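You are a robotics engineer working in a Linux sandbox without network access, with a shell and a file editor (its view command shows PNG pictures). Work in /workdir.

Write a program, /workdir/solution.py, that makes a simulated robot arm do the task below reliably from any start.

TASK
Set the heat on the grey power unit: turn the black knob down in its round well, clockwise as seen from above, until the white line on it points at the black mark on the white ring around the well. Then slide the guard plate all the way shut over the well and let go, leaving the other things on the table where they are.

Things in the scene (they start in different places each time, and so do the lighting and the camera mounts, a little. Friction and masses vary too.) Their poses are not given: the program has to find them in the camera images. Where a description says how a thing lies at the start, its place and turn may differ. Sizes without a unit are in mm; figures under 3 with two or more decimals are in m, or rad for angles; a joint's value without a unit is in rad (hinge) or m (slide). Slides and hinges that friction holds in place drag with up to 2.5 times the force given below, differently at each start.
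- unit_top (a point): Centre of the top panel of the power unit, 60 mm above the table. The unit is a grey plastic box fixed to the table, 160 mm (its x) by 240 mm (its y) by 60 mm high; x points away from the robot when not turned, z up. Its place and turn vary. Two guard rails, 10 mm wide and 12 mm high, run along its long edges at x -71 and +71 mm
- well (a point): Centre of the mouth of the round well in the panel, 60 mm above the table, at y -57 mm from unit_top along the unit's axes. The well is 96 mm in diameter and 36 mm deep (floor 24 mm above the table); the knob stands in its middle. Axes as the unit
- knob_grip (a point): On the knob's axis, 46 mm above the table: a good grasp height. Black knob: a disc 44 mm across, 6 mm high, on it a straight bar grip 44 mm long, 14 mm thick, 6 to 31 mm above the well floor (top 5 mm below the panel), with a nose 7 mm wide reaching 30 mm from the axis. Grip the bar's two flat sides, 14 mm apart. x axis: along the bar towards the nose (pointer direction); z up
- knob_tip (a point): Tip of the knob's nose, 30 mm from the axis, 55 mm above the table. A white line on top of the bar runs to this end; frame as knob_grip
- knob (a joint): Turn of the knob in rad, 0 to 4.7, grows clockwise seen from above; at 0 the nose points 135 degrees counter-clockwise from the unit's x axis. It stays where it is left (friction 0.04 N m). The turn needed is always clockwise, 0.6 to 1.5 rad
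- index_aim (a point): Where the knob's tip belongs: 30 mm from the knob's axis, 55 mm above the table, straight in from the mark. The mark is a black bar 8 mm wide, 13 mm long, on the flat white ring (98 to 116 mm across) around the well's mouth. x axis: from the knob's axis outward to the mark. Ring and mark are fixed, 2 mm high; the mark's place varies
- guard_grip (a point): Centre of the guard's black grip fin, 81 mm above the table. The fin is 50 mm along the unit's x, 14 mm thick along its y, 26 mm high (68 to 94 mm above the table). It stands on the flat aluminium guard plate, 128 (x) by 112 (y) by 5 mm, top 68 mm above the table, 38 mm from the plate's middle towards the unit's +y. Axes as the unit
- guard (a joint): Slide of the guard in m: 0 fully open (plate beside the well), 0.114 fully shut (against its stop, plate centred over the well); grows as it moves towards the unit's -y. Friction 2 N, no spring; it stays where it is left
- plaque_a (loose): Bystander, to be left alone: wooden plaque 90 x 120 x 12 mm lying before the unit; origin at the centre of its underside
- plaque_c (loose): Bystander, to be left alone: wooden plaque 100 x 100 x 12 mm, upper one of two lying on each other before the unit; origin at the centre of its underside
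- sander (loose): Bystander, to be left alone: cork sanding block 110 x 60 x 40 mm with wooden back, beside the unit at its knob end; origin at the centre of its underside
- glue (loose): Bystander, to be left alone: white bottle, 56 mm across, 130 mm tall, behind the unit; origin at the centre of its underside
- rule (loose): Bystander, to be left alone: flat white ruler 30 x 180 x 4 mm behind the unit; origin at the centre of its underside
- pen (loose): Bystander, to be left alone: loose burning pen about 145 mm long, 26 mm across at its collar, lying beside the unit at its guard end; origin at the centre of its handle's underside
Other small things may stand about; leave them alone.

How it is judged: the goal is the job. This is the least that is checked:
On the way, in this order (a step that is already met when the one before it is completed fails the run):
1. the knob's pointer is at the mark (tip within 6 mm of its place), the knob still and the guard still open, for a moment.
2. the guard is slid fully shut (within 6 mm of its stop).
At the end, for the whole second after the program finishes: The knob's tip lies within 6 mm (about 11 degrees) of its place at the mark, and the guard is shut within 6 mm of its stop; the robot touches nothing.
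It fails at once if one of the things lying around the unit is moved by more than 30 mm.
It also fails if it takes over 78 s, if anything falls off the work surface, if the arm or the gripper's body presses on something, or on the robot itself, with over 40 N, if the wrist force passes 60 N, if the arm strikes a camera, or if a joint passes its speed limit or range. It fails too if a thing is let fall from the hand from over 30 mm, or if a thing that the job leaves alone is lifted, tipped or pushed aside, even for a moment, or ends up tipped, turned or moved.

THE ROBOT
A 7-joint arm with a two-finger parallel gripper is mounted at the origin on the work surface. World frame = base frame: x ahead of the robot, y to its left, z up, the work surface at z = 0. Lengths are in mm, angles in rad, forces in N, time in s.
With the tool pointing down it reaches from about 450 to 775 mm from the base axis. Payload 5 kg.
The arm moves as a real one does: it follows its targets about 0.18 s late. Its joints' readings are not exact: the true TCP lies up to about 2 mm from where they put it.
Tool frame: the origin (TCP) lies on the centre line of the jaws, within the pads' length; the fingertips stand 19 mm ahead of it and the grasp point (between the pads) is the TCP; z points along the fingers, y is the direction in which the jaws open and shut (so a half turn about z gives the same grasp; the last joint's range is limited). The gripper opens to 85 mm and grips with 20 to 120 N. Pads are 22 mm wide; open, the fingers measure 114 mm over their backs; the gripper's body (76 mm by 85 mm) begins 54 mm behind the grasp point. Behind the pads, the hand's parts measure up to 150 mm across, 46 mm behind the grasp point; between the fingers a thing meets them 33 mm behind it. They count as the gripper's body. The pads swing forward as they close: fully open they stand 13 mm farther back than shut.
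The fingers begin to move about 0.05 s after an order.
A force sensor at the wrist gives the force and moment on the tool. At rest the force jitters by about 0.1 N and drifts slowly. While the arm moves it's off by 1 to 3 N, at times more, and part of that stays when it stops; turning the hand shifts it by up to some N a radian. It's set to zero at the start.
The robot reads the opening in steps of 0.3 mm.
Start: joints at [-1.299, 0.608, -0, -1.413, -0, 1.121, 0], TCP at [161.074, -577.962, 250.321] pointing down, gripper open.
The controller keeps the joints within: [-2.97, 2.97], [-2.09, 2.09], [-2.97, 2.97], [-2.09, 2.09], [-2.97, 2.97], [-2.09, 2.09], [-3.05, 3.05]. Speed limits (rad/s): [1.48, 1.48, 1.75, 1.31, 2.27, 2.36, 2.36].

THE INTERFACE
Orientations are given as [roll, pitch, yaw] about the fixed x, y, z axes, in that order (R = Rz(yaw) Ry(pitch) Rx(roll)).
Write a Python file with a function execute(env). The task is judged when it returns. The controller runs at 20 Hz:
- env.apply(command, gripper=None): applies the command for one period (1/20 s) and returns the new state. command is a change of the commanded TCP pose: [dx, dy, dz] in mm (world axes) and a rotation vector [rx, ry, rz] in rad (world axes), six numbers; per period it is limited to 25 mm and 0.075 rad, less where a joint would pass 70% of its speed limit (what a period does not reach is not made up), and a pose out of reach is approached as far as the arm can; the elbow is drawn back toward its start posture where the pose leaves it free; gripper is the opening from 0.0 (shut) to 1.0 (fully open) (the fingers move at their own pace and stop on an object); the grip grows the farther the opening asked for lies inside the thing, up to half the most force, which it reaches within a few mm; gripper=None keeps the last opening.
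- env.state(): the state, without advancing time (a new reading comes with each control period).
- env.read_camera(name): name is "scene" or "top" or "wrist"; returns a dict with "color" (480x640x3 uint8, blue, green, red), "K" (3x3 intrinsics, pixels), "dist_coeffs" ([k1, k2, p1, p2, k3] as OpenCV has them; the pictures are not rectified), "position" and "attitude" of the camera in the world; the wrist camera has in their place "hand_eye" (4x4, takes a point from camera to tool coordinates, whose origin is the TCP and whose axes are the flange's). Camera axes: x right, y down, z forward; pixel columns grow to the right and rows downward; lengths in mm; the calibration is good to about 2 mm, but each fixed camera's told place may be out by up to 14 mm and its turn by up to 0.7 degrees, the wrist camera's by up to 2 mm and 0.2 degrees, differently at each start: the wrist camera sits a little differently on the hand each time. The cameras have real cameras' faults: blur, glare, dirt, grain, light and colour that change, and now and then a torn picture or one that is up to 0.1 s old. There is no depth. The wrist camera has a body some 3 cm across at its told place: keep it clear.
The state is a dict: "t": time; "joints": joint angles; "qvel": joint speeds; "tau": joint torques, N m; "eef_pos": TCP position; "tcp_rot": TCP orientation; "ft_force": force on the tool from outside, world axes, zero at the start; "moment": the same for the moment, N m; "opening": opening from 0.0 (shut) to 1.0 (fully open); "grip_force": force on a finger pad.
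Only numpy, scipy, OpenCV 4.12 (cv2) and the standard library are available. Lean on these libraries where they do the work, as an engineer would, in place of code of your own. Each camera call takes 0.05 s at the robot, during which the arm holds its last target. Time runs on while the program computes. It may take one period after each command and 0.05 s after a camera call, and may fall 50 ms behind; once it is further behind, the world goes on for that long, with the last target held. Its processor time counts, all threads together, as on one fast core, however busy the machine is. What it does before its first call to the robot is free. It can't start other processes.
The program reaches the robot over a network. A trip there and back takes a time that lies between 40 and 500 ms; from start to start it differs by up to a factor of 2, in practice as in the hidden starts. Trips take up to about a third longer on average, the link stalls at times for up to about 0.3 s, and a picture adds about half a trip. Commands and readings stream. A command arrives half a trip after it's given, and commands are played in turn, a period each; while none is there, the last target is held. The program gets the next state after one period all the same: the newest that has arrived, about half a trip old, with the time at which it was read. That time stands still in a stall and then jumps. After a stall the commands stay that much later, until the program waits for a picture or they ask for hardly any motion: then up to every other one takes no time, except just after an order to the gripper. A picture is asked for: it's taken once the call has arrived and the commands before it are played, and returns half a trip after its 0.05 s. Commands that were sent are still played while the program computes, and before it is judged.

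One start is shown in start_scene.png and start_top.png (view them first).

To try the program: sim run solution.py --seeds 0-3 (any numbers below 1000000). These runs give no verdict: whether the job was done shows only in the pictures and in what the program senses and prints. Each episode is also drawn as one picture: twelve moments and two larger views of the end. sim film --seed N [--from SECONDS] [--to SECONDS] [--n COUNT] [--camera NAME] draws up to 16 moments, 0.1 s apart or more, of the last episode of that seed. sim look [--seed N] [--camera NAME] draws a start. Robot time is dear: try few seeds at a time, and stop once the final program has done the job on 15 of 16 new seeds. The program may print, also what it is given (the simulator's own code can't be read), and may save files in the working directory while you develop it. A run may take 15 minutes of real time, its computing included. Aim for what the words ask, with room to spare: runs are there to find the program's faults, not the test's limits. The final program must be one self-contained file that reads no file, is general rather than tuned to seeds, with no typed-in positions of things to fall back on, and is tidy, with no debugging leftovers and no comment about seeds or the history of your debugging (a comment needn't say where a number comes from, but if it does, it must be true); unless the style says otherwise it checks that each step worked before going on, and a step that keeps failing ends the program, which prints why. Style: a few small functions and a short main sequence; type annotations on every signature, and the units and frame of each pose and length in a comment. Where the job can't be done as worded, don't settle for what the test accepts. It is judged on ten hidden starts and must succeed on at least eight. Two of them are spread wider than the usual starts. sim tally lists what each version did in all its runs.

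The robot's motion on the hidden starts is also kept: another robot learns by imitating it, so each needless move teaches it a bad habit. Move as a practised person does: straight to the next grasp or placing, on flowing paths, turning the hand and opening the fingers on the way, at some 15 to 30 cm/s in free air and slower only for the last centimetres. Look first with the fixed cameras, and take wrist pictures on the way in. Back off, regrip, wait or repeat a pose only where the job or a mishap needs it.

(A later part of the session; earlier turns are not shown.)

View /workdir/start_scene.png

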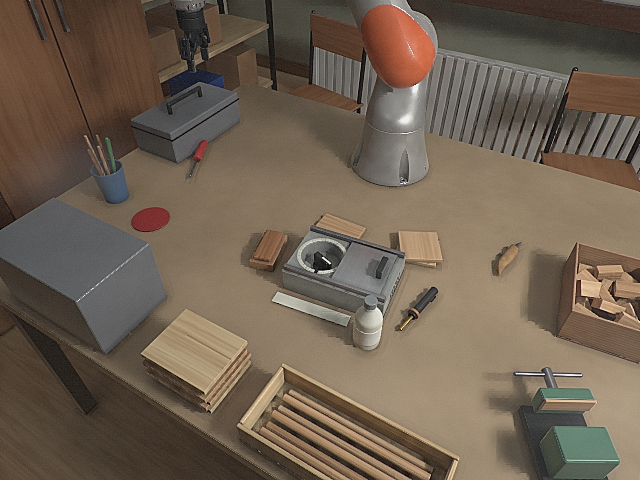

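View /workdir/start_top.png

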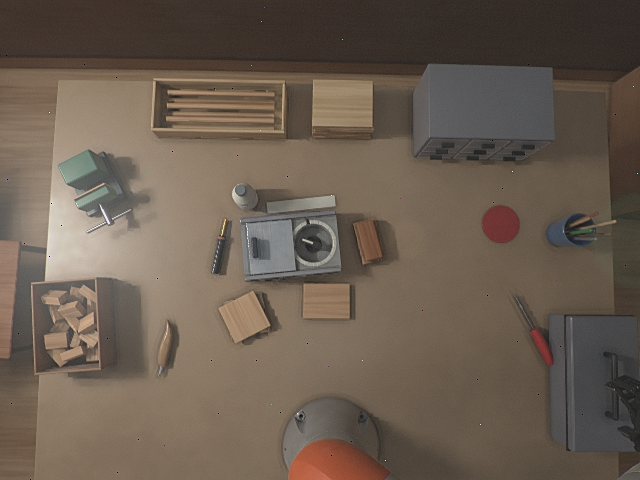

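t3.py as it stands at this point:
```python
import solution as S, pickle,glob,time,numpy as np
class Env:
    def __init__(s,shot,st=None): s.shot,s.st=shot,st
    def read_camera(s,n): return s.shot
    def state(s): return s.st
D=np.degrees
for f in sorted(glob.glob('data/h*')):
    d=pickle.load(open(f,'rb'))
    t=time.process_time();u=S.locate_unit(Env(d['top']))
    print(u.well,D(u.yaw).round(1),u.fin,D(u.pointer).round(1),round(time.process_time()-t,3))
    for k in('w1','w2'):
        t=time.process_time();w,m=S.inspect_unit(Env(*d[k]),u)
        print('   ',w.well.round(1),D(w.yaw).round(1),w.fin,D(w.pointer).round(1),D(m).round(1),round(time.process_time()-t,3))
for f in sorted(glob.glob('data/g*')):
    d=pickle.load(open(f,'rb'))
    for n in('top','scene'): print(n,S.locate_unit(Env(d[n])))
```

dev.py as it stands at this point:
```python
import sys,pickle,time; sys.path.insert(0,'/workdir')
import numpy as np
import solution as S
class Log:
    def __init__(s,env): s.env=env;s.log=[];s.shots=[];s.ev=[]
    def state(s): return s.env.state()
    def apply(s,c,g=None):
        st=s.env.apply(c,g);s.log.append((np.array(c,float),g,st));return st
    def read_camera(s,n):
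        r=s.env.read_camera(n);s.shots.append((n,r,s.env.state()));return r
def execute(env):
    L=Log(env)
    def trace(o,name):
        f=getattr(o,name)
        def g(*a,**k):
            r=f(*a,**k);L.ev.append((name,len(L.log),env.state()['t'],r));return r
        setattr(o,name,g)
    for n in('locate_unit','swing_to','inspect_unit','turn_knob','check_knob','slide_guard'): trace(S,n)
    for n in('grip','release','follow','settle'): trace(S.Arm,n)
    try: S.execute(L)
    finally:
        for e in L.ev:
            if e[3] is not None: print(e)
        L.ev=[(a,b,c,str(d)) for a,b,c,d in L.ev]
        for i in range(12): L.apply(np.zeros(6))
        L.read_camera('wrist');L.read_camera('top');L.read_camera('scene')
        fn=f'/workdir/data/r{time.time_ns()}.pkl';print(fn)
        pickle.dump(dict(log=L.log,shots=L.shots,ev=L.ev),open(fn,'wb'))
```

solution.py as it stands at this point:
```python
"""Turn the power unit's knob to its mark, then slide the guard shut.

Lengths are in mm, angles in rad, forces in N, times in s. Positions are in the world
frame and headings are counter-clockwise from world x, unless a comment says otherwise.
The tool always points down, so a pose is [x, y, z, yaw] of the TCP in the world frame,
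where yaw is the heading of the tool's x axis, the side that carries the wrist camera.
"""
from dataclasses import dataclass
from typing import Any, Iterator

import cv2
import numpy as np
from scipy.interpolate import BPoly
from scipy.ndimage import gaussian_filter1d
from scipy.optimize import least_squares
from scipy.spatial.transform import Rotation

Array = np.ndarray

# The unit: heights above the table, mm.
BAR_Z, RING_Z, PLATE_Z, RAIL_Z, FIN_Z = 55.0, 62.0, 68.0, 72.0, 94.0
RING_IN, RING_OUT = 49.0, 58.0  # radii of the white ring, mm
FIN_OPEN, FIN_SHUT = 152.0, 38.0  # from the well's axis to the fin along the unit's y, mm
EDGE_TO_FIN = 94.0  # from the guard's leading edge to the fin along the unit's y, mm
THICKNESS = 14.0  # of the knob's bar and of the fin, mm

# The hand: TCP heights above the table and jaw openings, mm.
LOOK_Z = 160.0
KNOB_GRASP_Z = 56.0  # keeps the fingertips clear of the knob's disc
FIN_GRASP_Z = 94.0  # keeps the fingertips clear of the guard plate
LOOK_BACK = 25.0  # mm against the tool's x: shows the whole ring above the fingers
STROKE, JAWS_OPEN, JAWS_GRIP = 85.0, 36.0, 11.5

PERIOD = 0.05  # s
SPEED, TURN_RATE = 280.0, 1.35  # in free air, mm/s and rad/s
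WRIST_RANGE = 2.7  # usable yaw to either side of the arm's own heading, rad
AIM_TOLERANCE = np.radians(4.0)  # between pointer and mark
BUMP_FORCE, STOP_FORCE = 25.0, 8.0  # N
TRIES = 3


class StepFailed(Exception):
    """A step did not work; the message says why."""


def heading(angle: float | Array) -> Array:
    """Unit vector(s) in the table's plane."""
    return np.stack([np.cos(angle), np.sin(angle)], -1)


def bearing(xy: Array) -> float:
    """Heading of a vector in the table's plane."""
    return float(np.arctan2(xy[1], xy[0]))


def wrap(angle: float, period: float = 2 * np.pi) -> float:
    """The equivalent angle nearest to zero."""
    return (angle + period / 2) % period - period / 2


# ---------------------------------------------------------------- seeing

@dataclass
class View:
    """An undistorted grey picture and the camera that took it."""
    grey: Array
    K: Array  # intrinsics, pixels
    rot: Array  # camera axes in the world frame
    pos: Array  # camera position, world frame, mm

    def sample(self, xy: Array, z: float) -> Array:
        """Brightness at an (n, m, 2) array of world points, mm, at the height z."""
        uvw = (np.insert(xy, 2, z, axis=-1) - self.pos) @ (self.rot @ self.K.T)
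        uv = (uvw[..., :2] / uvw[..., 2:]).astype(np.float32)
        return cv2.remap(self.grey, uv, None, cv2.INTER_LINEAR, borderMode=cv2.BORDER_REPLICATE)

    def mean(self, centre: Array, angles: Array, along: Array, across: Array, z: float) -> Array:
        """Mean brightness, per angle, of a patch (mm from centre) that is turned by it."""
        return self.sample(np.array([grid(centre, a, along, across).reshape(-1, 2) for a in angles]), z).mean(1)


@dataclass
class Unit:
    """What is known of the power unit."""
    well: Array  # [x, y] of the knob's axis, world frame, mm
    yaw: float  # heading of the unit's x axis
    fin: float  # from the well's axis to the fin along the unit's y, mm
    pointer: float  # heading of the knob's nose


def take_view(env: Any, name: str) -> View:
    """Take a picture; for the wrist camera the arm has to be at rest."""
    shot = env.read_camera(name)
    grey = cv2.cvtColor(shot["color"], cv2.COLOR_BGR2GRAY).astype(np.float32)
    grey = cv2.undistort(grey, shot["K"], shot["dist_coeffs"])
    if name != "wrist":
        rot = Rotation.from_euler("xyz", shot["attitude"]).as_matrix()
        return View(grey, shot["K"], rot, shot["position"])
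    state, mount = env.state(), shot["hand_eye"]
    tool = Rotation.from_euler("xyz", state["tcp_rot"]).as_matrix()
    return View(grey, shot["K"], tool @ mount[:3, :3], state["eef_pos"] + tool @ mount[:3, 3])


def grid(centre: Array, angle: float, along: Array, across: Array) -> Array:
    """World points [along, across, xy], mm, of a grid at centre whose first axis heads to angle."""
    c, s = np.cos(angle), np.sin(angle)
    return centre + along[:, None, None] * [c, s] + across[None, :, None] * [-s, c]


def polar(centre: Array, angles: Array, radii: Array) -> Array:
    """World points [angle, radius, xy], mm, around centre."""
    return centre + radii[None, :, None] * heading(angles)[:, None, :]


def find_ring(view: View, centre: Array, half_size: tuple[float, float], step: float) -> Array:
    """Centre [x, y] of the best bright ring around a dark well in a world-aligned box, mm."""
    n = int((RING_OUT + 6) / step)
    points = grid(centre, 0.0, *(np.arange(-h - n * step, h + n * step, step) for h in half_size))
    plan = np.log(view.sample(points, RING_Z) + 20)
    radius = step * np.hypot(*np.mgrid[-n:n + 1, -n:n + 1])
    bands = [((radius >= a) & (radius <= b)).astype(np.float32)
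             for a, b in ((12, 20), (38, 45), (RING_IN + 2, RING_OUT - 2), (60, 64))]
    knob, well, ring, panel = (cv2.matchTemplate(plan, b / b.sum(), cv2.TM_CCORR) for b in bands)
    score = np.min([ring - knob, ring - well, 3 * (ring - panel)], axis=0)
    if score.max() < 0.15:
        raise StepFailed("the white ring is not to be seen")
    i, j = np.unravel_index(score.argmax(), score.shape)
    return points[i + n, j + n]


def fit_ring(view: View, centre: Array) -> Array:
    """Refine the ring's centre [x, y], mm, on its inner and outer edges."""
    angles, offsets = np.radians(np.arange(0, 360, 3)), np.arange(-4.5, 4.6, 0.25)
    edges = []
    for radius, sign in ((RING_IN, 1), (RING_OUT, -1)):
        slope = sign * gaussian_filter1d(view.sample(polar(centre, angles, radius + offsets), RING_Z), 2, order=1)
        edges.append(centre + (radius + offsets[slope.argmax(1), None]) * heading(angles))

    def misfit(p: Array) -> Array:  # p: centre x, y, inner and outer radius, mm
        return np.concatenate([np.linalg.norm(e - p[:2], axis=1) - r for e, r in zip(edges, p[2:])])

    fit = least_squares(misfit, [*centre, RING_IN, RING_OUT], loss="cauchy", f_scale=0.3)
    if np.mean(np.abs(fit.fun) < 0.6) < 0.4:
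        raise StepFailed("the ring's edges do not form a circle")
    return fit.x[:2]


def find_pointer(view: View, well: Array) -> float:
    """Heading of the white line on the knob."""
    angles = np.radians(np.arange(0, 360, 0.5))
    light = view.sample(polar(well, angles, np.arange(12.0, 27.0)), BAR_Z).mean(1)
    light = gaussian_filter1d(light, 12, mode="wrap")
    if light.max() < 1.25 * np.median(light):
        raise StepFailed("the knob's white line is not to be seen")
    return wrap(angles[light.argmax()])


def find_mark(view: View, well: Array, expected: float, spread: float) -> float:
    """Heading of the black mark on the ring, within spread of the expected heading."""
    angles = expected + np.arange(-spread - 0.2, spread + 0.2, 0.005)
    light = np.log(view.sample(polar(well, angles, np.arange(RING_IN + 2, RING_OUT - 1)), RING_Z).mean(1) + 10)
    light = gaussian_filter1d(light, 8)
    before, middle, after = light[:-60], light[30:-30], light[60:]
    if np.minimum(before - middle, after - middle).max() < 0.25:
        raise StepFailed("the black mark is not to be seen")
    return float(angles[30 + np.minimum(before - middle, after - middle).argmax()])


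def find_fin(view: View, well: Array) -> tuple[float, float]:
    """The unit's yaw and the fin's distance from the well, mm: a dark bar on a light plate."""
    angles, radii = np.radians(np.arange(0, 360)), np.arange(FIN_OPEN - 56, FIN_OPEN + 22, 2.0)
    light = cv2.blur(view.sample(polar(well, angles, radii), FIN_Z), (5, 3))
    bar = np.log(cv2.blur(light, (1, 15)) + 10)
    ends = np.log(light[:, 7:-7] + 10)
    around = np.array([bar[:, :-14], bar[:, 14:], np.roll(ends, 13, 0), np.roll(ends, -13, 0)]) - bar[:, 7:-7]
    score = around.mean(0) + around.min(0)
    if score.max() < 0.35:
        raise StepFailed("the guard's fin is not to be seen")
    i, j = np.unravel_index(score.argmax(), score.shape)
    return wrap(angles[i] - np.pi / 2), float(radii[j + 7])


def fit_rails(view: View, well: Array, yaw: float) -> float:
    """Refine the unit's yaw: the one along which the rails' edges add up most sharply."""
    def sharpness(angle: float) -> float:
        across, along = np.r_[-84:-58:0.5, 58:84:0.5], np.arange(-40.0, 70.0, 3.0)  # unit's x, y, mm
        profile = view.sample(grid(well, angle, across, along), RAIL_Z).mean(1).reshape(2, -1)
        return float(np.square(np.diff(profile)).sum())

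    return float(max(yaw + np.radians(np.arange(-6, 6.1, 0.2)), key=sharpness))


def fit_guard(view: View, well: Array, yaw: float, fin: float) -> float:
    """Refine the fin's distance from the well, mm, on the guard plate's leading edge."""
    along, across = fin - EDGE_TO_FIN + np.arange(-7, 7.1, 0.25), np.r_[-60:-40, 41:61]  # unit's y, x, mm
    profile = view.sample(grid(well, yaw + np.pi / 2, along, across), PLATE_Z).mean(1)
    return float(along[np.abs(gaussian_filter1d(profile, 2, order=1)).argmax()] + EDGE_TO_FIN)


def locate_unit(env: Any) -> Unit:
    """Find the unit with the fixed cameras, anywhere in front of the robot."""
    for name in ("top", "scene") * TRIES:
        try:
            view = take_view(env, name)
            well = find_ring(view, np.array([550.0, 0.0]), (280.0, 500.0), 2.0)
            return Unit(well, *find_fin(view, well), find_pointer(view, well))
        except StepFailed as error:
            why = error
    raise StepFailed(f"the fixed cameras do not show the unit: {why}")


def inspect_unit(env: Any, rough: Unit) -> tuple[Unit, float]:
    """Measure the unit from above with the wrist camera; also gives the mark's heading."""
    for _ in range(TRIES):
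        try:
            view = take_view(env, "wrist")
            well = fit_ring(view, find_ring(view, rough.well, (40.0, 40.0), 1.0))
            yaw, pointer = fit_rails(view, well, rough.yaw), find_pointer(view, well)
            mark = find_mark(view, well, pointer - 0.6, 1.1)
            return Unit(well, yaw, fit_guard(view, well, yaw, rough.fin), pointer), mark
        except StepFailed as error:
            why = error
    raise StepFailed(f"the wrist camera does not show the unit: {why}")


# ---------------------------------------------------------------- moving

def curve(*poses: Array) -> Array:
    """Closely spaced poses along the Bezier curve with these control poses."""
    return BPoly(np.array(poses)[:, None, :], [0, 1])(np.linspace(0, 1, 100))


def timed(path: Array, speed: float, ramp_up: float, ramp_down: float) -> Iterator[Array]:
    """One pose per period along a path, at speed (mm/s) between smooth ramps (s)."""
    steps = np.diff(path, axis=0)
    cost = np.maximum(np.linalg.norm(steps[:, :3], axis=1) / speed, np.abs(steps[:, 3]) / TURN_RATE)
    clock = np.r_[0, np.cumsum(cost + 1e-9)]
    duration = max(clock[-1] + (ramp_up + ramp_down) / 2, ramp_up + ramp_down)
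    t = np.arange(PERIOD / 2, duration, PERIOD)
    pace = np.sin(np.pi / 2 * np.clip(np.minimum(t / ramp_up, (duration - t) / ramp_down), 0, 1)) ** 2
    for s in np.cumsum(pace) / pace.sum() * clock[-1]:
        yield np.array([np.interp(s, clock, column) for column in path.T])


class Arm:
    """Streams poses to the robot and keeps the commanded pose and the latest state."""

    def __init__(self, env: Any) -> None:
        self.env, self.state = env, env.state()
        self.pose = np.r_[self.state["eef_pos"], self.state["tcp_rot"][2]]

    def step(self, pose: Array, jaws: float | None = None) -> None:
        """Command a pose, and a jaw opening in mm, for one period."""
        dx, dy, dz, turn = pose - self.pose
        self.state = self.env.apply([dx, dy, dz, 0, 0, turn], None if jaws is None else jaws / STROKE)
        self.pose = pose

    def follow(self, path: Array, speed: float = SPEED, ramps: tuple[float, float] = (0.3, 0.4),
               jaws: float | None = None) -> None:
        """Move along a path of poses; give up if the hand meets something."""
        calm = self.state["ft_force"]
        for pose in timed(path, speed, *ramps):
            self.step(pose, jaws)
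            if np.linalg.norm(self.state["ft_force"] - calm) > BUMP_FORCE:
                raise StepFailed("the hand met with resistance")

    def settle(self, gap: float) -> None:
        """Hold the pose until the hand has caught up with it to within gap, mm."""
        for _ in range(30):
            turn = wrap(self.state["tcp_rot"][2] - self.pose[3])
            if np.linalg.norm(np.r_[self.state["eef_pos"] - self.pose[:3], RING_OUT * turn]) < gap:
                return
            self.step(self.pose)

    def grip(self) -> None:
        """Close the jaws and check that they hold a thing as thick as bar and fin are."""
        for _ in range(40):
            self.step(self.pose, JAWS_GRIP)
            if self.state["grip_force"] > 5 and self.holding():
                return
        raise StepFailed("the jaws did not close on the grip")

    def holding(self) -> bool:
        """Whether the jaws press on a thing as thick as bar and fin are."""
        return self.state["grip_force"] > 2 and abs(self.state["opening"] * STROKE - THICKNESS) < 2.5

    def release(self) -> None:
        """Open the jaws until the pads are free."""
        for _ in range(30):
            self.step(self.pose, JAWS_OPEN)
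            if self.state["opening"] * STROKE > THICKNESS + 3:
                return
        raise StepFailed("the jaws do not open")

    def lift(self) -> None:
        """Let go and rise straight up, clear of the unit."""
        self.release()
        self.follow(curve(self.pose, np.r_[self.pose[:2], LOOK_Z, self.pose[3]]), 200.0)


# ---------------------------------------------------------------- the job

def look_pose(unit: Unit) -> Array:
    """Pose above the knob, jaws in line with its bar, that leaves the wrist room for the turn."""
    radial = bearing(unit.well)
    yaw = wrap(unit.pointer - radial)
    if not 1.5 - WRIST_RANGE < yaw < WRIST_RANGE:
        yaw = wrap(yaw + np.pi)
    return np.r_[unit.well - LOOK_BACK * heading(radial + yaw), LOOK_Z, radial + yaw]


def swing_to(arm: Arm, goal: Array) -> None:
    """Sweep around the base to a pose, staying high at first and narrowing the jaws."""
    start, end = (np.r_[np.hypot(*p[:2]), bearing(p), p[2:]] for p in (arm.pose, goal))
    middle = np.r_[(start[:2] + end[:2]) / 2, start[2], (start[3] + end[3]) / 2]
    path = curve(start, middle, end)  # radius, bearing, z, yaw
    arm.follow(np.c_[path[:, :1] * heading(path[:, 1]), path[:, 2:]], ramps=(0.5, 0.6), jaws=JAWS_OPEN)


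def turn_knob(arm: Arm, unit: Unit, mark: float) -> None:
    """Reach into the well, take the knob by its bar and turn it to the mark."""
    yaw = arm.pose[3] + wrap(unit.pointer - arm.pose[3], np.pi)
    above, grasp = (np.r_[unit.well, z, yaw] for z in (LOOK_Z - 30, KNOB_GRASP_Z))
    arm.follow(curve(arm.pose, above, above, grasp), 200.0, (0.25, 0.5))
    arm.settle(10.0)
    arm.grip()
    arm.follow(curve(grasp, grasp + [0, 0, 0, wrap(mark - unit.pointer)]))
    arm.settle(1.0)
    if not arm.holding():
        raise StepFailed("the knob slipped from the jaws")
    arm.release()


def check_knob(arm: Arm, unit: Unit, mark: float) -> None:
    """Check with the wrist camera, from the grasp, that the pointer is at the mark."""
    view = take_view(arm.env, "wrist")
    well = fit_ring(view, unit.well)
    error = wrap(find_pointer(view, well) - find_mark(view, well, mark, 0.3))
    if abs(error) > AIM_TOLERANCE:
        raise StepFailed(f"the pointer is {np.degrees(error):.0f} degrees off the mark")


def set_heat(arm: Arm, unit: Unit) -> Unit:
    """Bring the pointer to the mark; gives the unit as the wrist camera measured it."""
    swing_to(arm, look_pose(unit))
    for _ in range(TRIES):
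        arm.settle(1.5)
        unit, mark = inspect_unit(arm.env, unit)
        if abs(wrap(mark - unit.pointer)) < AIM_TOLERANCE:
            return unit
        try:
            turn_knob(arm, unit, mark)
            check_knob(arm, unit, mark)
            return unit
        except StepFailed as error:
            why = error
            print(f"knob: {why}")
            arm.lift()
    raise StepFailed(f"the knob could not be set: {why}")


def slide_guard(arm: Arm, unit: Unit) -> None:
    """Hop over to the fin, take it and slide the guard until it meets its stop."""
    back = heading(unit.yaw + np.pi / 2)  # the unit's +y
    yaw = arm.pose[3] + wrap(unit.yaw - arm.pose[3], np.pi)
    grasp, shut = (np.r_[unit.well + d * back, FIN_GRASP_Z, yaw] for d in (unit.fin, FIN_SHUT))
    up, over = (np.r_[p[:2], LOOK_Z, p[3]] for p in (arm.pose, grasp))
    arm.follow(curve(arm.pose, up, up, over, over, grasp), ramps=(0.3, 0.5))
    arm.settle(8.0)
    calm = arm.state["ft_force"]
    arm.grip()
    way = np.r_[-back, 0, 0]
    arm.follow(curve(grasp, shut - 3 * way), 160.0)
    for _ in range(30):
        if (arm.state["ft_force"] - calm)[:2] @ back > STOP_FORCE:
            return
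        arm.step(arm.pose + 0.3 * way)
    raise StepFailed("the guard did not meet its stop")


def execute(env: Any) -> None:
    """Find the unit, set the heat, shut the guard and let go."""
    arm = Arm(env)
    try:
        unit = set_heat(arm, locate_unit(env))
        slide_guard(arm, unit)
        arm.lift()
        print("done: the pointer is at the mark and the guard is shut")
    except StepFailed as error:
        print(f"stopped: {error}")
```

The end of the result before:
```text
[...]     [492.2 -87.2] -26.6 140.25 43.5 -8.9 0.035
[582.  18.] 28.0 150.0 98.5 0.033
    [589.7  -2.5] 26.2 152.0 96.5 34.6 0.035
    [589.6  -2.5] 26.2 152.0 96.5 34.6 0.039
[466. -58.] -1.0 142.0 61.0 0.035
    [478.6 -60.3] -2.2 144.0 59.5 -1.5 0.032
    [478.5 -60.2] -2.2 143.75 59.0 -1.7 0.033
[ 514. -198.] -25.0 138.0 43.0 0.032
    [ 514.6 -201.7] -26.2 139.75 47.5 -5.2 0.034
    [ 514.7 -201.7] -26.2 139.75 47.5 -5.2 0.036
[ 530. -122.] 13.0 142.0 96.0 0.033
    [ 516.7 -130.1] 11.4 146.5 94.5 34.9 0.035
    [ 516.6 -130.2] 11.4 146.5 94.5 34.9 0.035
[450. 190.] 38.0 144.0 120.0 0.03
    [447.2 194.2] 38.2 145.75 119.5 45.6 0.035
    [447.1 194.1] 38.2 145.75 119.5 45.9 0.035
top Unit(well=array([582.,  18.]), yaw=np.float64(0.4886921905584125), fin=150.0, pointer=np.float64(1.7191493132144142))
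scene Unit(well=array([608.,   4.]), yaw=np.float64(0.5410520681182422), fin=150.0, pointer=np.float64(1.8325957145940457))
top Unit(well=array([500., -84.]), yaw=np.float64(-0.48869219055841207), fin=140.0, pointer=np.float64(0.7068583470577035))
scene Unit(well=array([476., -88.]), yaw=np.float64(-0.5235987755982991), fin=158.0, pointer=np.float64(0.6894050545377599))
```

```bash
cd /workdir; python3 - <<'E'
s=open('solution.py').read()
a=s.index('def fit_guard');b=s.index('def locate_unit')
s=s[:a]+'''def fit_guard(view: View, well: Array, yaw: float) -> float:
    """The fin's distance from the well, mm, from the guard's leading edge beside the ring."""
    along, across = np.arange(30, 62, 0.25), np.r_[-61:-47, 48:62]  # unit's y, x, mm
    profile = view.sample(grid(well, yaw + np.pi / 2, along, across), PLATE_Z).mean(1)
    return float(along[np.abs(gaussian_filter1d(profile, 2, order=1)).argmax()] + EDGE_TO_FIN)


'''+s[b:]
s=s.replace('fit_guard(view, well, yaw, rough.fin)','fit_guard(view, well, yaw)')
open('solution.py','w').write(s)
E
python3 t3.py | grep '^  '; sim run dev.py --seeds 0-1
cat > show.py <<'E'
import pickle,sys,numpy as np,glob,cv2
f=sorted(glob.glob('data/r*'))[int(sys.argv[1])] if len(sys.argv[1])<5 else sys.argv[1]
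d=pickle.load(open(f,'rb'));np.set_printoptions(suppress=True,linewidth=170,precision=1)
cur=np.r_[161.07,-577.96,250.32,-1.299]
for i,(c,g,s) in enumerate(d['log']):
    cur=cur+c[[0,1,2,5]]
    if i>58: print(i,'%.2f'%s['t'],cur[:3],'%.1f'%np.degrees(cur[3]),s['eef_pos'],'%.1f'%np.degrees(s['tcp_rot'][2]),'F',s['ft_force'],'Mz %.2f'%s['moment'][2],'o %.1f g %.0f'%(s['opening']*85,s['grip_force']),[e[0] for e in d['ev'] if e[1]==i+1] or '')
E
python3 show.py -1
```

```text
    [492.2 -87.1] -26.6 140.25 44.0 -8.7 0.035
    [492.2 -87.2] -26.6 140.25 43.5 -8.9 0.036
    [589.7  -2.5] 26.2 152.0 96.5 34.6 0.033
    [589.6  -2.5] 26.2 151.75 96.5 34.6 0.036
    [478.6 -60.3] -2.2 144.0 59.5 -1.5 0.034
    [478.5 -60.2] -2.2 143.75 59.0 -1.7 0.03
    [ 514.6 -201.7] -26.2 139.75 47.5 -5.2 0.032
    [ 514.7 -201.7] -26.2 139.75 47.5 -5.2 0.033
    [ 516.7 -130.1] 11.4 146.5 94.5 34.9 0.031
    [ 516.6 -130.2] 11.4 146.5 94.5 34.9 0.039
    [447.2 194.2] 38.2 145.75 119.5 45.6 0.036
    [447.1 194.1] 38.2 145.75 119.5 45.9 0.037
seed 0: ran (13.22 s)
  peaks (forces smoothed over 0.04 s; joint_speed as a share of its limit): {'wrist_N': 30.53, 'joint_speed': 0.42}
  printed:
    done: the pointer is at the mark and the guard is shut
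    ('locate_unit', 0, 0.1333, Unit(well=array([500., -84.]), yaw=np.float64(-0.48869219055841207), fin=140.0, pointer=np.float64(0.7068583470577035)))
    ('inspect_unit', 60, 3.3167, (Unit(well=array([492.47880078, -86.71818917]), yaw=-0.45727626402251403, fin=140.0, pointer=np.float64(0.7592182246175332)), -0.15578177538248783))
    /workdir/data/r1799213692554144263.pkl
seed 1: ran (13.91 s)
  peaks (forces smoothed over 0.04 s; joint_speed as a share of its limit): {'wrist_N': 21.96, 'joint_speed': 0.46}
  printed:
    done: the pointer is at the mark and the guard is shut
    ('locate_unit', 0, 0.1167, Unit(well=array([582.,  18.]), yaw=np.float64(0.4886921905584125), fin=150.0, pointer=np.float64(1.7191493132144142)))
    ('inspect_unit', 71, 3.8167, (Unit(well=array([590.09051854,  -2.24447015]), yaw=0.45727626402251464, fin=152.0, pointer=np.float64(1.6929693744344991)), 0.6029693744344817))
    /workdir/data/r1799213693058029883.pkl
seed 0 drawn, picture: /workdir/pics/film_10_0.png
seed 1 drawn, picture: /workdir/pics/film_10_1.png
2 run
59 3.12 [585.6 -21.8 163.6] 95.1 [582.4 -73.5 175.1] 83.2 F [1.  1.1 0.4] Mz 0.01 o 35.9 g 0 
60 3.17 [585.7 -15.8 162.2] 96.4 [583.6 -61.2 172.4] 86.0 F [-0.5  2.3  0.2] Mz 0.02 o 35.9 g 0 
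61 3.22 [585.7 -11.5 161.1] 97.4 [584.4 -49.9 169.9] 88.6 F [ 0.5  2.8 -1.2] Mz 0.02 o 35.9 g 0 
62 3.27 [585.7  -8.8 160.5] 98.0 [585.  -39.8 167.6] 90.9 F [-0.4  2.8 -1. ] Mz 0.02 o 35.9 g 0 
63 3.32 [585.7  -7.3 160.1] 98.4 [585.4 -31.1 165.7] 92.9 F [-0.8  2.6 -0.9] Mz 0.02 o 35.9 g 0 
64 3.37 [585.7  -6.8 160. ] 98.5 [585.5 -24.  164. ] 94.5 F [-1.4  2.6 -1. ] Mz 0.02 o 35.9 g 0 
65 3.42 [585.7  -6.7 160. ] 98.5 [585.6 -18.4 162.7] 95.8 F [0.5 2.9 0.5] Mz 0.02 o 35.9 g 0 ['follow', 'swing_to']
66 3.47 [585.7  -6.7 160. ] 98.5 [585.7 -14.3 161.8] 96.7 F [-0.5  2.4 -0. ] Mz 0.01 o 35.9 g 0 
67 3.52 [585.7  -6.7 160. ] 98.5 [585.7 -11.5 161.1] 97.4 F [-1.6  2.4 -0.2] Mz 0.01 o 35.9 g 0 
68 3.57 [585.7  -6.7 160. ] 98.5 [585.7  -9.6 160.7] 97.8 F [-1.   1.8 -0.9] Mz 0.01 o 35.9 g 0 
69 3.62 [585.7  -6.7 160. ] 98.5 [585.7  -8.5 160.4] 98.1 F [-0.2  1.6 -0.8] Mz 0.01 o 35.9 g 0 
70 3.67 [585.7  -6.7 160. ] 98.5 [585.7  -7.8 160.2] 98.2 F [-0.9  1.6 -0.4] Mz 0.02 o 35.9 g 0 ['settle', 'inspect_unit']
71 3.87 [585.7  -6.7 159.8] 98.5 [585.7  -6.8 160. ] 98.5 F [-0.8  1.8 -0.6] Mz 0.01 o 35.9 g 0 
72 3.92 [586.   -6.4 157.7] 98.4 [585.7  -6.8 160. ] 98.5 F [-0.9  1.9 -0.4] Mz 0.02 o 35.9 g 0 
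73 3.97 [586.7  -5.7 152.8] 98.1 [585.7  -6.8 160. ] 98.5 F [-0.7  1.7 -0.3] Mz 0.01 o 35.9 g 0 
74 4.02 [587.8  -4.6 145.1] 97.8 [585.7  -6.7 159.8] 98.5 F [-1.1  1.6  0.1] Mz 0.02 o 35.9 g 0 
75 4.07 [588.8  -3.5 135.4] 97.4 [585.9  -6.6 158.9] 98.4 F [-0.6  2.   0.9] Mz 0.02 o 35.9 g 0 
76 4.12 [589.5  -2.8 125.5] 97.2 [586.3  -6.2 156.6] 98.3 F [-0.3  0.9  1.9] Mz 0.01 o 35.9 g 0 
77 4.17 [589.8  -2.5 115.5] 97.1 [587.   -5.7 152.5] 98.1 F [-1.1  1.4  1.7] Mz 0.02 o 35.9 g 0 
78 4.22 [590.   -2.4 105.5] 97.0 [587.7  -4.9 146.5] 97.9 F [-0.6  0.8  1.1] Mz 0.02 o 35.9 g 0 
79 4.27 [590.   -2.3  95.6] 97.0 [588.4  -4.2 139.2] 97.7 F [0.3 1.2 1.2] Mz 0.02 o 35.9 g 0 
80 4.32 [590.1  -2.3  86.1] 97.0 [589.1  -3.6 130.9] 97.5 F [0.4 1.  0.3] Mz 0.01 o 35.9 g 0 
81 4.37 [590.1  -2.3  77.7] 97.0 [589.5  -3.1 121.9] 97.3 F [0.4 1.  2.4] Mz 0.01 o 35.9 g 0 
82 4.42 [590.1  -2.2  70.5] 97.0 [589.9  -2.8 112.5] 97.2 F [-0.2  0.8  0.6] Mz 0.02 o 35.9 g 0 
83 4.47 [590.1  -2.2  64.8] 97.0 [590.1  -2.5 103.2] 97.1 F [-0.5  1.7 -0.4] Mz 0.02 o 35.9 g 0 
84 4.52 [590.1  -2.2  60.6] 97.0 [590.2  -2.4  94.1] 97.1 F [0.2 1.9 0.2] Mz 0.01 o 35.9 g 0 
85 4.57 [590.1  -2.2  58. ] 97.0 [590.2  -2.3  85.7] 97.0 F [ 0.4  1.3 -0.3] Mz 0.01 o 35.9 g 0 
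86 4.62 [590.1  -2.2  56.6] 97.0 [590.2  -2.2  78.2] 97.0 F [-0.2  1.4 -0.5] Mz 0.02 o 35.9 g 0 
87 4.67 [590.1  -2.2  56.1] 97.0 [590.1  -2.2  71.9] 97.0 F [ 0.   1.  -1.6] Mz 0.02 o 35.9 g 0 
88 4.72 [590.1  -2.2  56. ] 97.0 [590.1  -2.2  66.8] 97.0 F [-0.2  1.1 -1. ] Mz 0.02 o 35.9 g 0 ['follow']
89 4.77 [590.1  -2.2  56. ] 97.0 [590.   -2.2  63. ] 97.0 F [-0.4  1.4 -0.6] Mz 0.02 o 35.9 g 0 ['settle']
90 4.82 [590.1  -2.2  56. ] 97.0 [590.   -2.2  60.4] 97.0 F [-0.5  1.5 -0.8] Mz 0.01 o 35.9 g 0 
91 4.87 [590.1  -2.2  56. ] 97.0 [590.   -2.2  58.7] 97.0 F [-0.2  1.3 -0.3] Mz 0.01 o 35.9 g 0 
92 4.92 [590.1  -2.2  56. ] 97.0 [590.   -2.2  57.6] 97.0 F [-0.7  1.3 -0.5] Mz 0.02 o 32.4 g 0 
93 4.97 [590.1  -2.2  56. ] 97.0 [590.   -2.2  57. ] 97.0 F [-0.7  0.7 -0.3] Mz 0.01 o 25.2 g 0 
94 5.02 [590.1  -2.2  56. ] 97.0 [590.   -2.2  56.6] 97.0 F [-0.6  1.   0.1] Mz 0.01 o 17.7 g 0 
95 5.07 [590.1  -2.2  56. ] 97.0 [590.9  -2.1  56.7] 97.0 F [ 2.5  1.6 10.6] Mz -0.03 o 12.9 g 52 ['grip']
96 5.12 [590.1  -2.2  56. ] 96.9 [590.8  -2.1  56.7] 97.0 F [ 3.5  2.3 11.6] Mz -0.04 o 12.6 g 55 
97 5.17 [590.1  -2.2  56. ] 96.4 [590.8  -2.1  56.6] 97.0 F [ 2.8  2.4 13.2] Mz -0.04 o 12.6 g 55 
98 5.22 [590.1  -2.2  56. ] 94.9 [590.8  -2.1  56.6] 97.0 F [ 2.5  2.4 14.2] Mz -0.02 o 12.6 g 55 
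99 5.27 [590.1  -2.2  56. ] 92.5 [590.8  -2.1  56.6] 96.9 F [ 2.3  2.6 14.6] Mz 0.05 o 12.6 g 55 
100 5.32 [590.1  -2.2  56. ] 89.2 [590.8  -2.1  56.6] 96.6 F [ 2.1  2.4 15.7] Mz 0.11 o 12.6 g 55 
101 5.37 [590.1  -2.2  56. ] 85.4 [590.8  -2.1  56.6] 96.0 F [ 2.1  2.2 15.8] Mz 0.11 o 12.6 g 55 
102 5.42 [590.1  -2.2  56. ] 81.5 [590.8  -2.2  56.6] 94.7 F [ 2.4  1.9 15.7] Mz 0.11 o 12.6 g 55 
103 5.47 [590.1  -2.2  56. ] 77.7 [590.8  -2.2  56.6] 92.7 F [ 2.2  2.2 16.8] Mz 0.11 o 12.6 g 55 
104 5.52 [590.1  -2.2  56. ] 73.8 [590.8  -2.2  56.6] 90.1 F [ 2.6  2.2 18.1] Mz 0.11 o 12.6 g 56 
105 5.57 [590.1  -2.2  56. ] 69.9 [590.8  -2.2  56.6] 87.1 F [ 4.4  2.4 18.4] Mz 0.11 o 12.6 g 56 
106 5.62 [590.1  -2.2  56. ] 66.1 [590.8  -2.2  56.5] 83.8 F [ 2.4  2.4 17.8] Mz 0.12 o 12.6 g 56 
107 5.67 [590.1  -2.2  56. ] 62.2 [590.8  -2.2  56.5] 80.2 F [ 3.2  1.  17.8] Mz 0.11 o 12.6 g 56 
108 5.72 [590.1  -2.2  56. ] 58.3 [590.8  -2.2  56.5] 76.6 F [ 2.2  1.5 16.9] Mz 0.12 o 12.6 g 56 
109 5.77 [590.1  -2.2  56. ] 54.5 [590.8  -2.2  56.5] 72.8 F [ 3.   1.8 17.7] Mz 0.12 o 12.6 g 56 
110 5.82 [590.1  -2.2  56. ] 50.6 [590.8  -2.2  56.5] 69.0 F [ 2.6  1.6 17. ] Mz 0.12 o 12.6 g 56 
111 5.87 [590.1  -2.2  56. ] 46.7 [590.8  -2.2  56.5] 65.2 F [ 3.5  1.4 17.5] Mz 0.12 o 12.6 g 56 
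112 5.92 [590.1  -2.2  56. ] 43.1 [590.8  -2.2  56.5] 61.3 F [ 2.4  2.  16.8] Mz 0.12 o 12.6 g 56 
113 5.97 [590.1  -2.2  56. ] 40.0 [590.8  -2.2  56.5] 57.5 F [ 2.   1.1 16.7] Mz 0.12 o 12.6 g 56 
114 6.02 [590.1  -2.2  56. ] 37.6 [590.8  -2.2  56.5] 53.7 F [ 3.5  2.1 16.6] Mz 0.11 o 12.6 g 56 
115 6.07 [590.1  -2.2  56. ] 36.0 [590.7  -2.2  56.5] 49.9 F [ 4.   0.5 17.6] Mz 0.11 o 12.6 g 56 
116 6.12 [590.1  -2.2  56. ] 35.0 [590.7  -2.2  56.5] 46.4 F [ 3.   1.6 16.2] Mz 0.11 o 12.6 g 55 
117 6.17 [590.1  -2.2  56. ] 34.6 [590.7  -2.2  56.5] 43.3 F [ 3.2  0.6 15.6] Mz 0.11 o 12.6 g 55 
118 6.22 [590.1  -2.2  56. ] 34.5 [590.7  -2.2  56.5] 40.7 F [ 2.8  1.6 15.9] Mz 0.11 o 12.6 g 55 ['follow']
119 6.27 [590.1  -2.2  56. ] 34.5 [590.8  -2.2  56.5] 38.7 F [ 2.6  1.  14.7] Mz 0.11 o 12.6 g 55 
120 6.32 [590.1  -2.2  56. ] 34.5 [590.7  -2.2  56.5] 37.2 F [ 2.4  1.  13.3] Mz 0.11 o 12.6 g 55 
121 6.37 [590.1  -2.2  56. ] 34.5 [590.8  -2.3  56.5] 36.2 F [ 2.5  0.8 12.9] Mz 0.10 o 12.6 g 55 
122 6.42 [590.1  -2.2  56. ] 34.5 [590.8  -2.3  56.5] 35.6 F [ 2.7  1.2 13.6] Mz 0.11 o 12.6 g 55 
123 6.47 [590.1  -2.2  56. ] 34.5 [590.8  -2.3  56.5] 35.2 F [ 2.9  1.2 12.9] Mz 0.11 o 12.6 g 55 
124 6.52 [590.1  -2.2  56. ] 34.5 [590.8  -2.3  56.5] 34.9 F [ 3.   0.2 13.1] Mz 0.10 o 12.6 g 55 ['settle']
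125 6.57 [590.1  -2.2  56. ] 34.5 [590.8  -2.3  56.5] 34.8 F [ 3.3  1.3 12.8] Mz 0.10 o 12.6 g 55 
126 6.62 [590.1  -2.2  56. ] 34.5 [590.8  -2.3  56.5] 34.7 F [ 3.4  1.1 12.7] Mz 0.11 o 12.6 g 55 
127 6.67 [590.1  -2.2  56. ] 34.5 [590.6  -2.3  56.4] 34.6 F [-1.4  1.1  0.5] Mz 0.02 o 16.3 g 0 
128 6.72 [590.1  -2.2  56. ] 34.5 [590.2  -2.2  56.1] 34.6 F [-0.3  1.1  0. ] Mz 0.02 o 23.6 g 0 ['release', 'turn_knob', 'check_knob']
129 6.92 [590.1  -2.2  56.2] 34.5 [590.1  -2.3  56. ] 34.6 F [0.2 1.5 0.1] Mz 0.02 o 35.9 g 0 
130 6.97 [590.1  -2.2  58.3] 34.5 [590.1  -2.3  56. ] 34.6 F [0.  1.4 0.2] Mz 0.02 o 35.9 g 0 
131 7.03 [590.1  -2.2  63.5] 34.5 [590.1  -2.2  56. ] 34.5 F [0.1 1.4 0.1] Mz 0.02 o 35.9 g 0 
132 7.08 [590.1  -2.2  72.3] 34.5 [590.   -2.2  56.2] 34.5 F [ 0.1  1.4 -0.1] Mz 0.02 o 35.9 g 0 
133 7.12 [589.9  -2.   84.2] 34.5 [590.   -2.2  57.2] 34.5 F [-0.2  1.7 -0.6] Mz 0.02 o 35.9 g 0 
134 7.17 [589.5  -1.1  98. ] 34.5 [589.9  -2.2  59.6] 34.5 F [-0.6  1.7 -2.1] Mz 0.02 o 35.9 g 0 
135 7.22 [588.5   0.9 111.8] 34.4 [589.9  -2.2  64.1] 34.5 F [-0.1  0.5 -3.3] Mz 0.02 o 35.9 g 0 
136 7.28 [586.4   5.2 124.9] 34.1 [589.9  -2.   71.2] 34.5 F [ 0.5  0.1 -2.6] Mz 0.02 o 35.9 g 0 
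137 7.33 [582.8  12.6 136.1] 33.6 [589.8  -1.6  80.5] 34.5 F [-0.5 -0.1 -1.2] Mz 0.02 o 35.9 g 0 
138 7.38 [577.7  22.9 144.1] 33.0 [589.5  -0.6  91.4] 34.4 F [-0.4 -0.  -0.6] Mz 0.02 o 35.9 g 0 
139 7.42 [572.   34.5 149.3] 32.3 [588.5   1.6 103.1] 34.3 F [ 0.7 -0.3 -0. ] Mz 0.02 o 35.9 g 0 
140 7.47 [566.   46.7 152.5] 31.5 [586.7   5.6 114.7] 34.0 F [ 1.3 -0.6  2.6] Mz 0.02 o 35.9 g 0 
141 7.53 [559.9  59.2 154.2] 30.8 [583.9  11.7 125.2] 33.6 F [-0.  -1.3  0.8] Mz 0.02 o 35.9 g 0 
142 7.58 [553.7  71.7 154.8] 30.0 [580.1  19.7 134. ] 33.2 F [ 0.1 -0.4  1.5] Mz 0.02 o 35.9 g 0 
143 7.62 [547.5  84.3 154.4] 29.3 [575.4  29.4 140.8] 32.6 F [-0.6 -0.1  1.1] Mz 0.01 o 35.9 g 0 
144 7.67 [541.4  96.8 152.9] 28.5 [570.2  40.1 145.9] 31.9 F [ 0.8 -1.3  1.3] Mz 0.02 o 35.9 g 0 
145 7.72 [535.3 109.  149.8] 27.7 [564.7  51.6 149.3] 31.3 F [0.8 0.2 1.8] Mz 0.02 o 35.9 g 0 
146 7.78 [529.8 120.3 144. ] 27.0 [558.9  63.4 151.2] 30.5 F [0.1 0.  2.1] Mz 0.02 o 35.9 g 0 
147 7.83 [525.7 128.6 134.8] 26.5 [552.9  75.6 151.9] 29.8 F [-1.2  3.   3.2] Mz 0.02 o 35.9 g 0 
148 7.88 [523.8 132.5 123.9] 26.3 [547.   87.7 151.1] 29.1 F [-0.2  2.1  1.2] Mz 0.02 o 35.9 g 0 
149 7.92 [523.2 133.7 114. ] 26.2 [541.3  99.4 148.4] 28.4 F [-0.7  1.1  3. ] Mz 0.02 o 35.9 g 0 
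150 7.97 [523.  134.1 106.1] 26.2 [536.2 109.9 143.6] 27.8 F [-0.3  3.8  2.8] Mz 0.02 o 35.9 g 0 
151 8.03 [523.  134.1 100.3] 26.2 [532.  118.2 136.8] 27.3 F [-1.4  5.   1.7] Mz 0.01 o 35.9 g 0 
152 8.07 [523.  134.1  96.7] 26.2 [528.8 124.1 128.9] 26.9 F [-1.9  4.1  0.8] Mz 0.03 o 35.9 g 0 
153 8.12 [523.  134.1  94.7] 26.2 [526.7 128.  121. ] 26.7 F [ 0.5  2.5 -0.5] Mz 0.02 o 35.9 g 0 
154 8.18 [523.  134.1  94.1] 26.2 [525.3 130.4 113.7] 26.5 F [-0.3  1.8 -0.6] Mz 0.01 o 35.9 g 0 
155 8.22 [523.  134.1  94. ] 26.2 [524.4 131.9 107.6] 26.4 F [-0.3  2.3 -1.4] Mz 0.02 o 35.9 g 0 ['follow']
156 8.28 [523.  134.1  94. ] 26.2 [523.8 132.8 103. ] 26.3 F [-0.7  1.4 -0.8] Mz 0.01 o 35.9 g 0 
157 8.32 [523.  134.1  94. ] 26.2 [523.4 133.3  99.6] 26.3 F [-0.2  1.8 -1. ] Mz 0.02 o 35.9 g 0 ['settle']
158 8.38 [523.  134.1  94. ] 26.2 [523.2 133.6  97.4] 26.2 F [-0.1  1.2  0.3] Mz 0.02 o 35.9 g 0 
159 8.43 [523.  134.1  94. ] 26.2 [523.1 133.8  96.1] 26.2 F [-0.   1.4 -0.4] Mz 0.02 o 35.9 g 0 
160 8.47 [523.  134.1  94. ] 26.2 [523.  133.9  95.3] 26.2 F [ 0.2  1.5 -0.6] Mz 0.02 o 32.4 g 0 
161 8.53 [523.  134.1  94. ] 26.2 [523.  134.   94.8] 26.2 F [-0.   1.5 -0.3] Mz 0.01 o 25.2 g 0 
162 8.57 [523.  134.1  94. ] 26.2 [523.  134.1  94.4] 26.2 F [ 0.1  1.2 -0.1] Mz 0.02 o 17.7 g 0 
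163 8.62 [523.  134.1  94. ] 26.2 [523.2 133.7  94.4] 26.2 F [-2.3 -3.1 16.6] Mz -0.16 o 12.9 g 53 ['grip']
164 8.68 [523. 134.  94.] 26.2 [523.2 133.7  94.4] 26.2 F [-1.5 -5.2 14.6] Mz -0.15 o 12.6 g 56 
165 8.72 [523.6 133.   94. ] 26.2 [523.2 133.7  94.4] 26.2 F [-1.8 -5.2 15.9] Mz -0.15 o 12.6 g 56 
166 8.78 [524.9 130.3  94. ] 26.2 [523.2 133.7  94.4] 26.2 F [-2.3 -5.1 16.5] Mz -0.15 o 12.6 g 57 
167 8.82 [527.1 125.8  94. ] 26.2 [523.3 133.7  94.4] 26.2 F [-3.6 -2.8 17.8] Mz -0.16 o 12.6 g 57 
168 8.88 [530.1 119.7  94. ] 26.2 [523.3 133.4  94.4] 26.2 F [-6.9  3.  19.7] Mz -0.18 o 12.6 g 57 
169 8.93 [533.6 112.6  94. ] 26.2 [523.8 132.5  94.4] 26.2 F [-7.7  3.3 19.5] Mz -0.20 o 12.6 g 57 
170 8.97 [537.1 105.4  94. ] 26.2 [525.  130.2  94.4] 26.2 F [-7.7  3.3 19.4] Mz -0.20 o 12.6 g 57 
171 9.03 [540.6  98.2  94. ] 26.2 [526.8 126.6  94.4] 26.2 F [-7.2  2.6 19.1] Mz -0.23 o 12.6 g 57 
172 9.07 [544.2  91.1  94. ] 26.2 [529.2 121.9  94.4] 26.2 F [-7.1  2.9 19. ] Mz -0.22 o 12.6 g 57 
173 9.12 [547.7  83.9  94. ] 26.2 [532.  116.2  94.4] 26.2 F [-6.7  3.6 19.6] Mz -0.19 o 12.6 g 57 
174 9.18 [551.2  76.7  94. ] 26.2 [535.2 110.   94.4] 26.2 F [-5.3  3.8 18.4] Mz -0.18 o 12.6 g 57 
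175 9.22 [554.8  69.5  94. ] 26.2 [538.5 103.4  94.4] 26.2 F [-3.9  3.9 18.2] Mz -0.18 o 12.6 g 57 
176 9.28 [558.3  62.4  94. ] 26.2 [541.9  96.6  94.4] 26.2 F [-4.7  4.5 17.4] Mz -0.17 o 12.6 g 57 
177 9.32 [561.8  55.3  94. ] 26.2 [545.4  89.7  94.4] 26.2 F [-4.2  4.2 16.9] Mz -0.17 o 12.6 g 57 
178 9.38 [565.   48.8  94. ] 26.2 [548.9  82.7  94.4] 26.2 F [-3.8  3.5 15.7] Mz -0.16 o 12.6 g 57 
179 9.43 [567.6  43.4  94. ] 26.2 [552.5  75.6  94.4] 26.2 F [-2.4  5.2 14.9] Mz -0.16 o 12.6 g 56 
180 9.47 [569.7  39.3  94. ] 26.2 [556.   68.6  94.4] 26.2 F [-1.7  5.1 13.9] Mz -0.16 o 12.6 g 56 
181 9.53 [571.   36.5  94. ] 26.2 [559.4  61.7  94.4] 26.2 F [-0.9  5.7 12.8] Mz -0.15 o 12.6 g 56 
182 9.57 [571.7  35.1  94. ] 26.2 [562.6  55.4  94.4] 26.2 F [ 1.4  7.1 13.6] Mz -0.14 o 12.6 g 56 
183 9.62 [572.   34.6  94. ] 26.2 [565.4  49.8  94.4] 26.2 F [ 2.3  5.3 12.2] Mz -0.13 o 12.6 g 56 
184 9.68 [572.   34.5  94. ] 26.2 [567.7  45.2  94.4] 26.2 F [ 4.2  6.4 10.1] Mz -0.12 o 12.6 g 56 ['follow']
185 9.72 [572.1  34.3  94. ] 26.2 [569.4  41.7  94.5] 26.2 F [4.7 6.2 9.9] Mz -0.12 o 12.6 g 56 
186 9.78 [572.2  34.   94. ] 26.2 [570.7  39.2  94.5] 26.2 F [ 4.3  6.7 10. ] Mz -0.12 o 12.6 g 56 
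187 9.82 [572.4  33.7  94. ] 26.2 [571.5  37.6  94.5] 26.2 F [5.4 7.5 9.4] Mz -0.13 o 12.6 g 56 
188 9.88 [572.5  33.5  94. ] 26.2 [572.   36.5  94.5] 26.2 F [5.1 7.6 9. ] Mz -0.13 o 12.6 g 56 
189 9.93 [572.6  33.2  94. ] 26.2 [572.4  35.8  94.5] 26.2 F [4.9 7.9 8.6] Mz -0.14 o 12.6 g 56 
190 9.97 [572.8  32.9  94. ] 26.2 [572.7  35.2  94.5] 26.2 F [5.1 7.9 8.2] Mz -0.15 o 12.6 g 56 
191 10.03 [572.9  32.7  94. ] 26.2 [572.9  34.8  94.5] 26.2 F [5.4 7.9 8.5] Mz -0.15 o 12.6 g 56 
192 10.07 [573.   32.4  94. ] 26.2 [573.1  34.4  94.5] 26.2 F [5.8 7.9 8.6] Mz -0.15 o 12.6 g 56 
193 10.12 [573.2  32.1  94. ] 26.2 [573.3  34.1  94.5] 26.2 F [5.7 8.1 8.9] Mz -0.15 o 12.6 g 56 
194 10.18 [573.3  31.9  94. ] 26.2 [573.4  33.7  94.5] 26.2 F [5.9 8.2 8.8] Mz -0.15 o 12.6 g 56 
195 10.22 [573.4  31.6  94. ] 26.2 [573.6  33.5  94.5] 26.2 F [5.9 7.9 8.4] Mz -0.15 o 12.6 g 56 
196 10.28 [573.6  31.3  94. ] 26.2 [573.7  33.2  94.5] 26.2 F [5.9 7.7 8.3] Mz -0.15 o 12.6 g 56 
197 10.32 [573.7  31.   94. ] 26.2 [573.8  32.9  94.5] 26.2 F [6.  7.9 8.5] Mz -0.14 o 12.6 g 56 
198 10.38 [573.8  30.8  94. ] 26.2 [574.   32.6  94.5] 26.2 F [6.  8.1 8.4] Mz -0.14 o 12.6 g 56 
199 10.43 [574.   30.5  94. ] 26.2 [574.1  32.4  94.5] 26.2 F [5.9 8.2 8.6] Mz -0.14 o 12.6 g 56 
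200 10.47 [574.1  30.2  94. ] 26.2 [574.2  32.1  94.5] 26.2 F [6.2 8.3 8.4] Mz -0.14 o 12.6 g 56 
201 10.53 [574.2  30.   94. ] 26.2 [574.4  31.8  94.5] 26.2 F [5.9 8.3 8.4] Mz -0.13 o 12.6 g 56 
202 10.57 [574.4  29.7  94. ] 26.2 [574.4  31.7  94.5] 26.2 F [ 3.8 12.6  9.9] Mz -0.13 o 12.6 g 56 
203 10.62 [574.5  29.4  94. ] 26.2 [574.5  31.6  94.5] 26.2 F [ 2.7 15.  10.8] Mz -0.14 o 12.6 g 56 ['slide_guard']
204 10.68 [574.5  29.4  94. ] 26.2 [574.5  31.6  94.5] 26.2 F [ 1.  17.6 12.1] Mz -0.15 o 12.6 g 56 
205 10.72 [574.5  29.4  94. ] 26.2 [574.5  31.5  94.5] 26.3 F [-0.3 20.1 13. ] Mz -0.17 o 12.6 g 57 
206 10.78 [574.5  29.4  94. ] 26.2 [574.5  31.2  94.3] 26.3 F [-1.1  1.7  0.1] Mz 0.03 o 16.3 g 0 
207 10.82 [574.5  29.4  94. ] 26.2 [574.4  30.   94.1] 26.2 F [0.1 1.4 0.1] Mz 0.02 o 23.6 g 0 ['release']
208 10.88 [574.5  29.4  94.2] 26.2 [574.4  29.7  94. ] 26.2 F [0.5 1.6 0.2] Mz 0.03 o 30.8 g 0 
209 10.93 [574.5  29.4  95.5] 26.2 [574.4  29.5  94. ] 26.2 F [0.6 1.5 0. ] Mz 0.02 o 35.6 g 0 
210 10.97 [574.5  29.4  99. ] 26.2 [574.5  29.5  94. ] 26.2 F [0.7 1.6 0.2] Mz 0.02 o 35.9 g 0 
211 11.03 [574.5  29.4 105. ] 26.2 [574.5  29.5  94.2] 26.2 F [ 0.6  1.6 -0.2] Mz 0.02 o 35.9 g 0 
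212 11.07 [574.5  29.4 113. ] 26.2 [574.4  29.5  94.8] 26.2 F [ 0.1  1.6 -0.3] Mz 0.02 o 35.9 g 0 
213 11.12 [574.5  29.4 122.3] 26.2 [574.4  29.4  96.4] 26.2 F [ 0.5  1.4 -1.7] Mz 0.02 o 35.9 g 0 
214 11.18 [574.5  29.4 131.6] 26.2 [574.4  29.4  99.5] 26.2 F [-0.2  1.2 -1. ] Mz 0.02 o 35.9 g 0 
215 11.22 [574.5  29.4 140.3] 26.2 [574.4  29.4 104.2] 26.2 F [-0.   1.7 -1.4] Mz 0.01 o 35.9 g 0 
216 11.28 [574.5  29.4 147.6] 26.2 [574.4  29.4 110.5] 26.2 F [ 0.4  2.  -0.9] Mz 0.02 o 35.9 g 0 
217 11.32 [574.5  29.4 153.2] 26.2 [574.5  29.4 117.8] 26.2 F [-0.2  2.7 -0.5] Mz 0.03 o 35.9 g 0 
218 11.38 [574.5  29.4 157. ] 26.2 [574.7  29.4 125.7] 26.2 F [0.7 1.8 0.6] Mz 0.03 o 35.9 g 0 
219 11.43 [574.5  29.4 159.1] 26.2 [574.7  29.4 133.4] 26.2 F [ 0.3  1.1 -0.8] Mz 0.01 o 35.9 g 0 
220 11.47 [574.5  29.4 159.9] 26.2 [574.8  29.5 140.4] 26.2 F [ 0.8  0.7 -0.3] Mz 0.02 o 35.9 g 0 
221 11.53 [574.5  29.4 160. ] 26.2 [574.8  29.5 146.3] 26.2 F [0.4 0.3 0.4] Mz 0.02 o 35.9 g 0 ['follow']
222 11.57 [574.5  29.4 160. ] 26.2 [574.8  29.4 151. ] 26.2 F [-0.   1.1  0.8] Mz 0.02 o 35.9 g 0 
223 11.62 [574.5  29.4 160. ] 26.2 [574.7  29.4 154.3] 26.2 F [-0.1  0.7  0.6] Mz 0.03 o 35.9 g 0 
224 11.68 [574.5  29.4 160. ] 26.2 [574.7  29.4 156.5] 26.2 F [-0.   0.6  0.1] Mz 0.02 o 35.9 g 0 
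225 11.72 [574.5  29.4 160. ] 26.2 [574.6  29.4 157.9] 26.2 F [0.  0.8 0.3] Mz 0.02 o 35.9 g 0 
226 11.78 [574.5  29.4 160. ] 26.2 [574.6  29.4 158.7] 26.2 F [ 0.2  1.4 -0.3] Mz 0.02 o 35.9 g 0 
227 11.82 [574.5  29.4 160. ] 26.2 [574.6  29.4 159.2] 26.2 F [ 0.1  1.1 -0. ] Mz 0.02 o 35.9 g 0 
228 11.88 [574.5  29.4 160. ] 26.2 [574.5  29.4 159.5] 26.2 F [-0.   0.9 -0. ] Mz 0.02 o 35.9 g 0 
229 11.93 [574.5  29.4 160. ] 26.2 [574.5  29.4 159.7] 26.2 F [ 0.3  1.  -0.1] Mz 0.02 o 35.9 g 0 
230 11.97 [574.5  29.4 160. ] 26.2 [574.5  29.4 159.8] 26.2 F [ 0.2  0.8 -0.1] Mz 0.02 o 35.9 g 0 
231 12.03 [574.5  29.4 160. ] 26.2 [574.5  29.4 159.9] 26.2 F [ 0.4  0.8 -0.3] Mz 0.02 o 35.9 g 0 
232 12.07 [574.5  29.4 160. ] 26.2 [574.5  29.4 159.9] 26.2 F [ 0.2  0.9 -0.3] Mz 0.02 o 35.9 g 0 
233 12.12 [574.5  29.4 160. ] 26.2 [574.5  29.4 160. ] 26.2 F [ 0.4  0.8 -0.2] Mz 0.02 o 35.9 g 0
```

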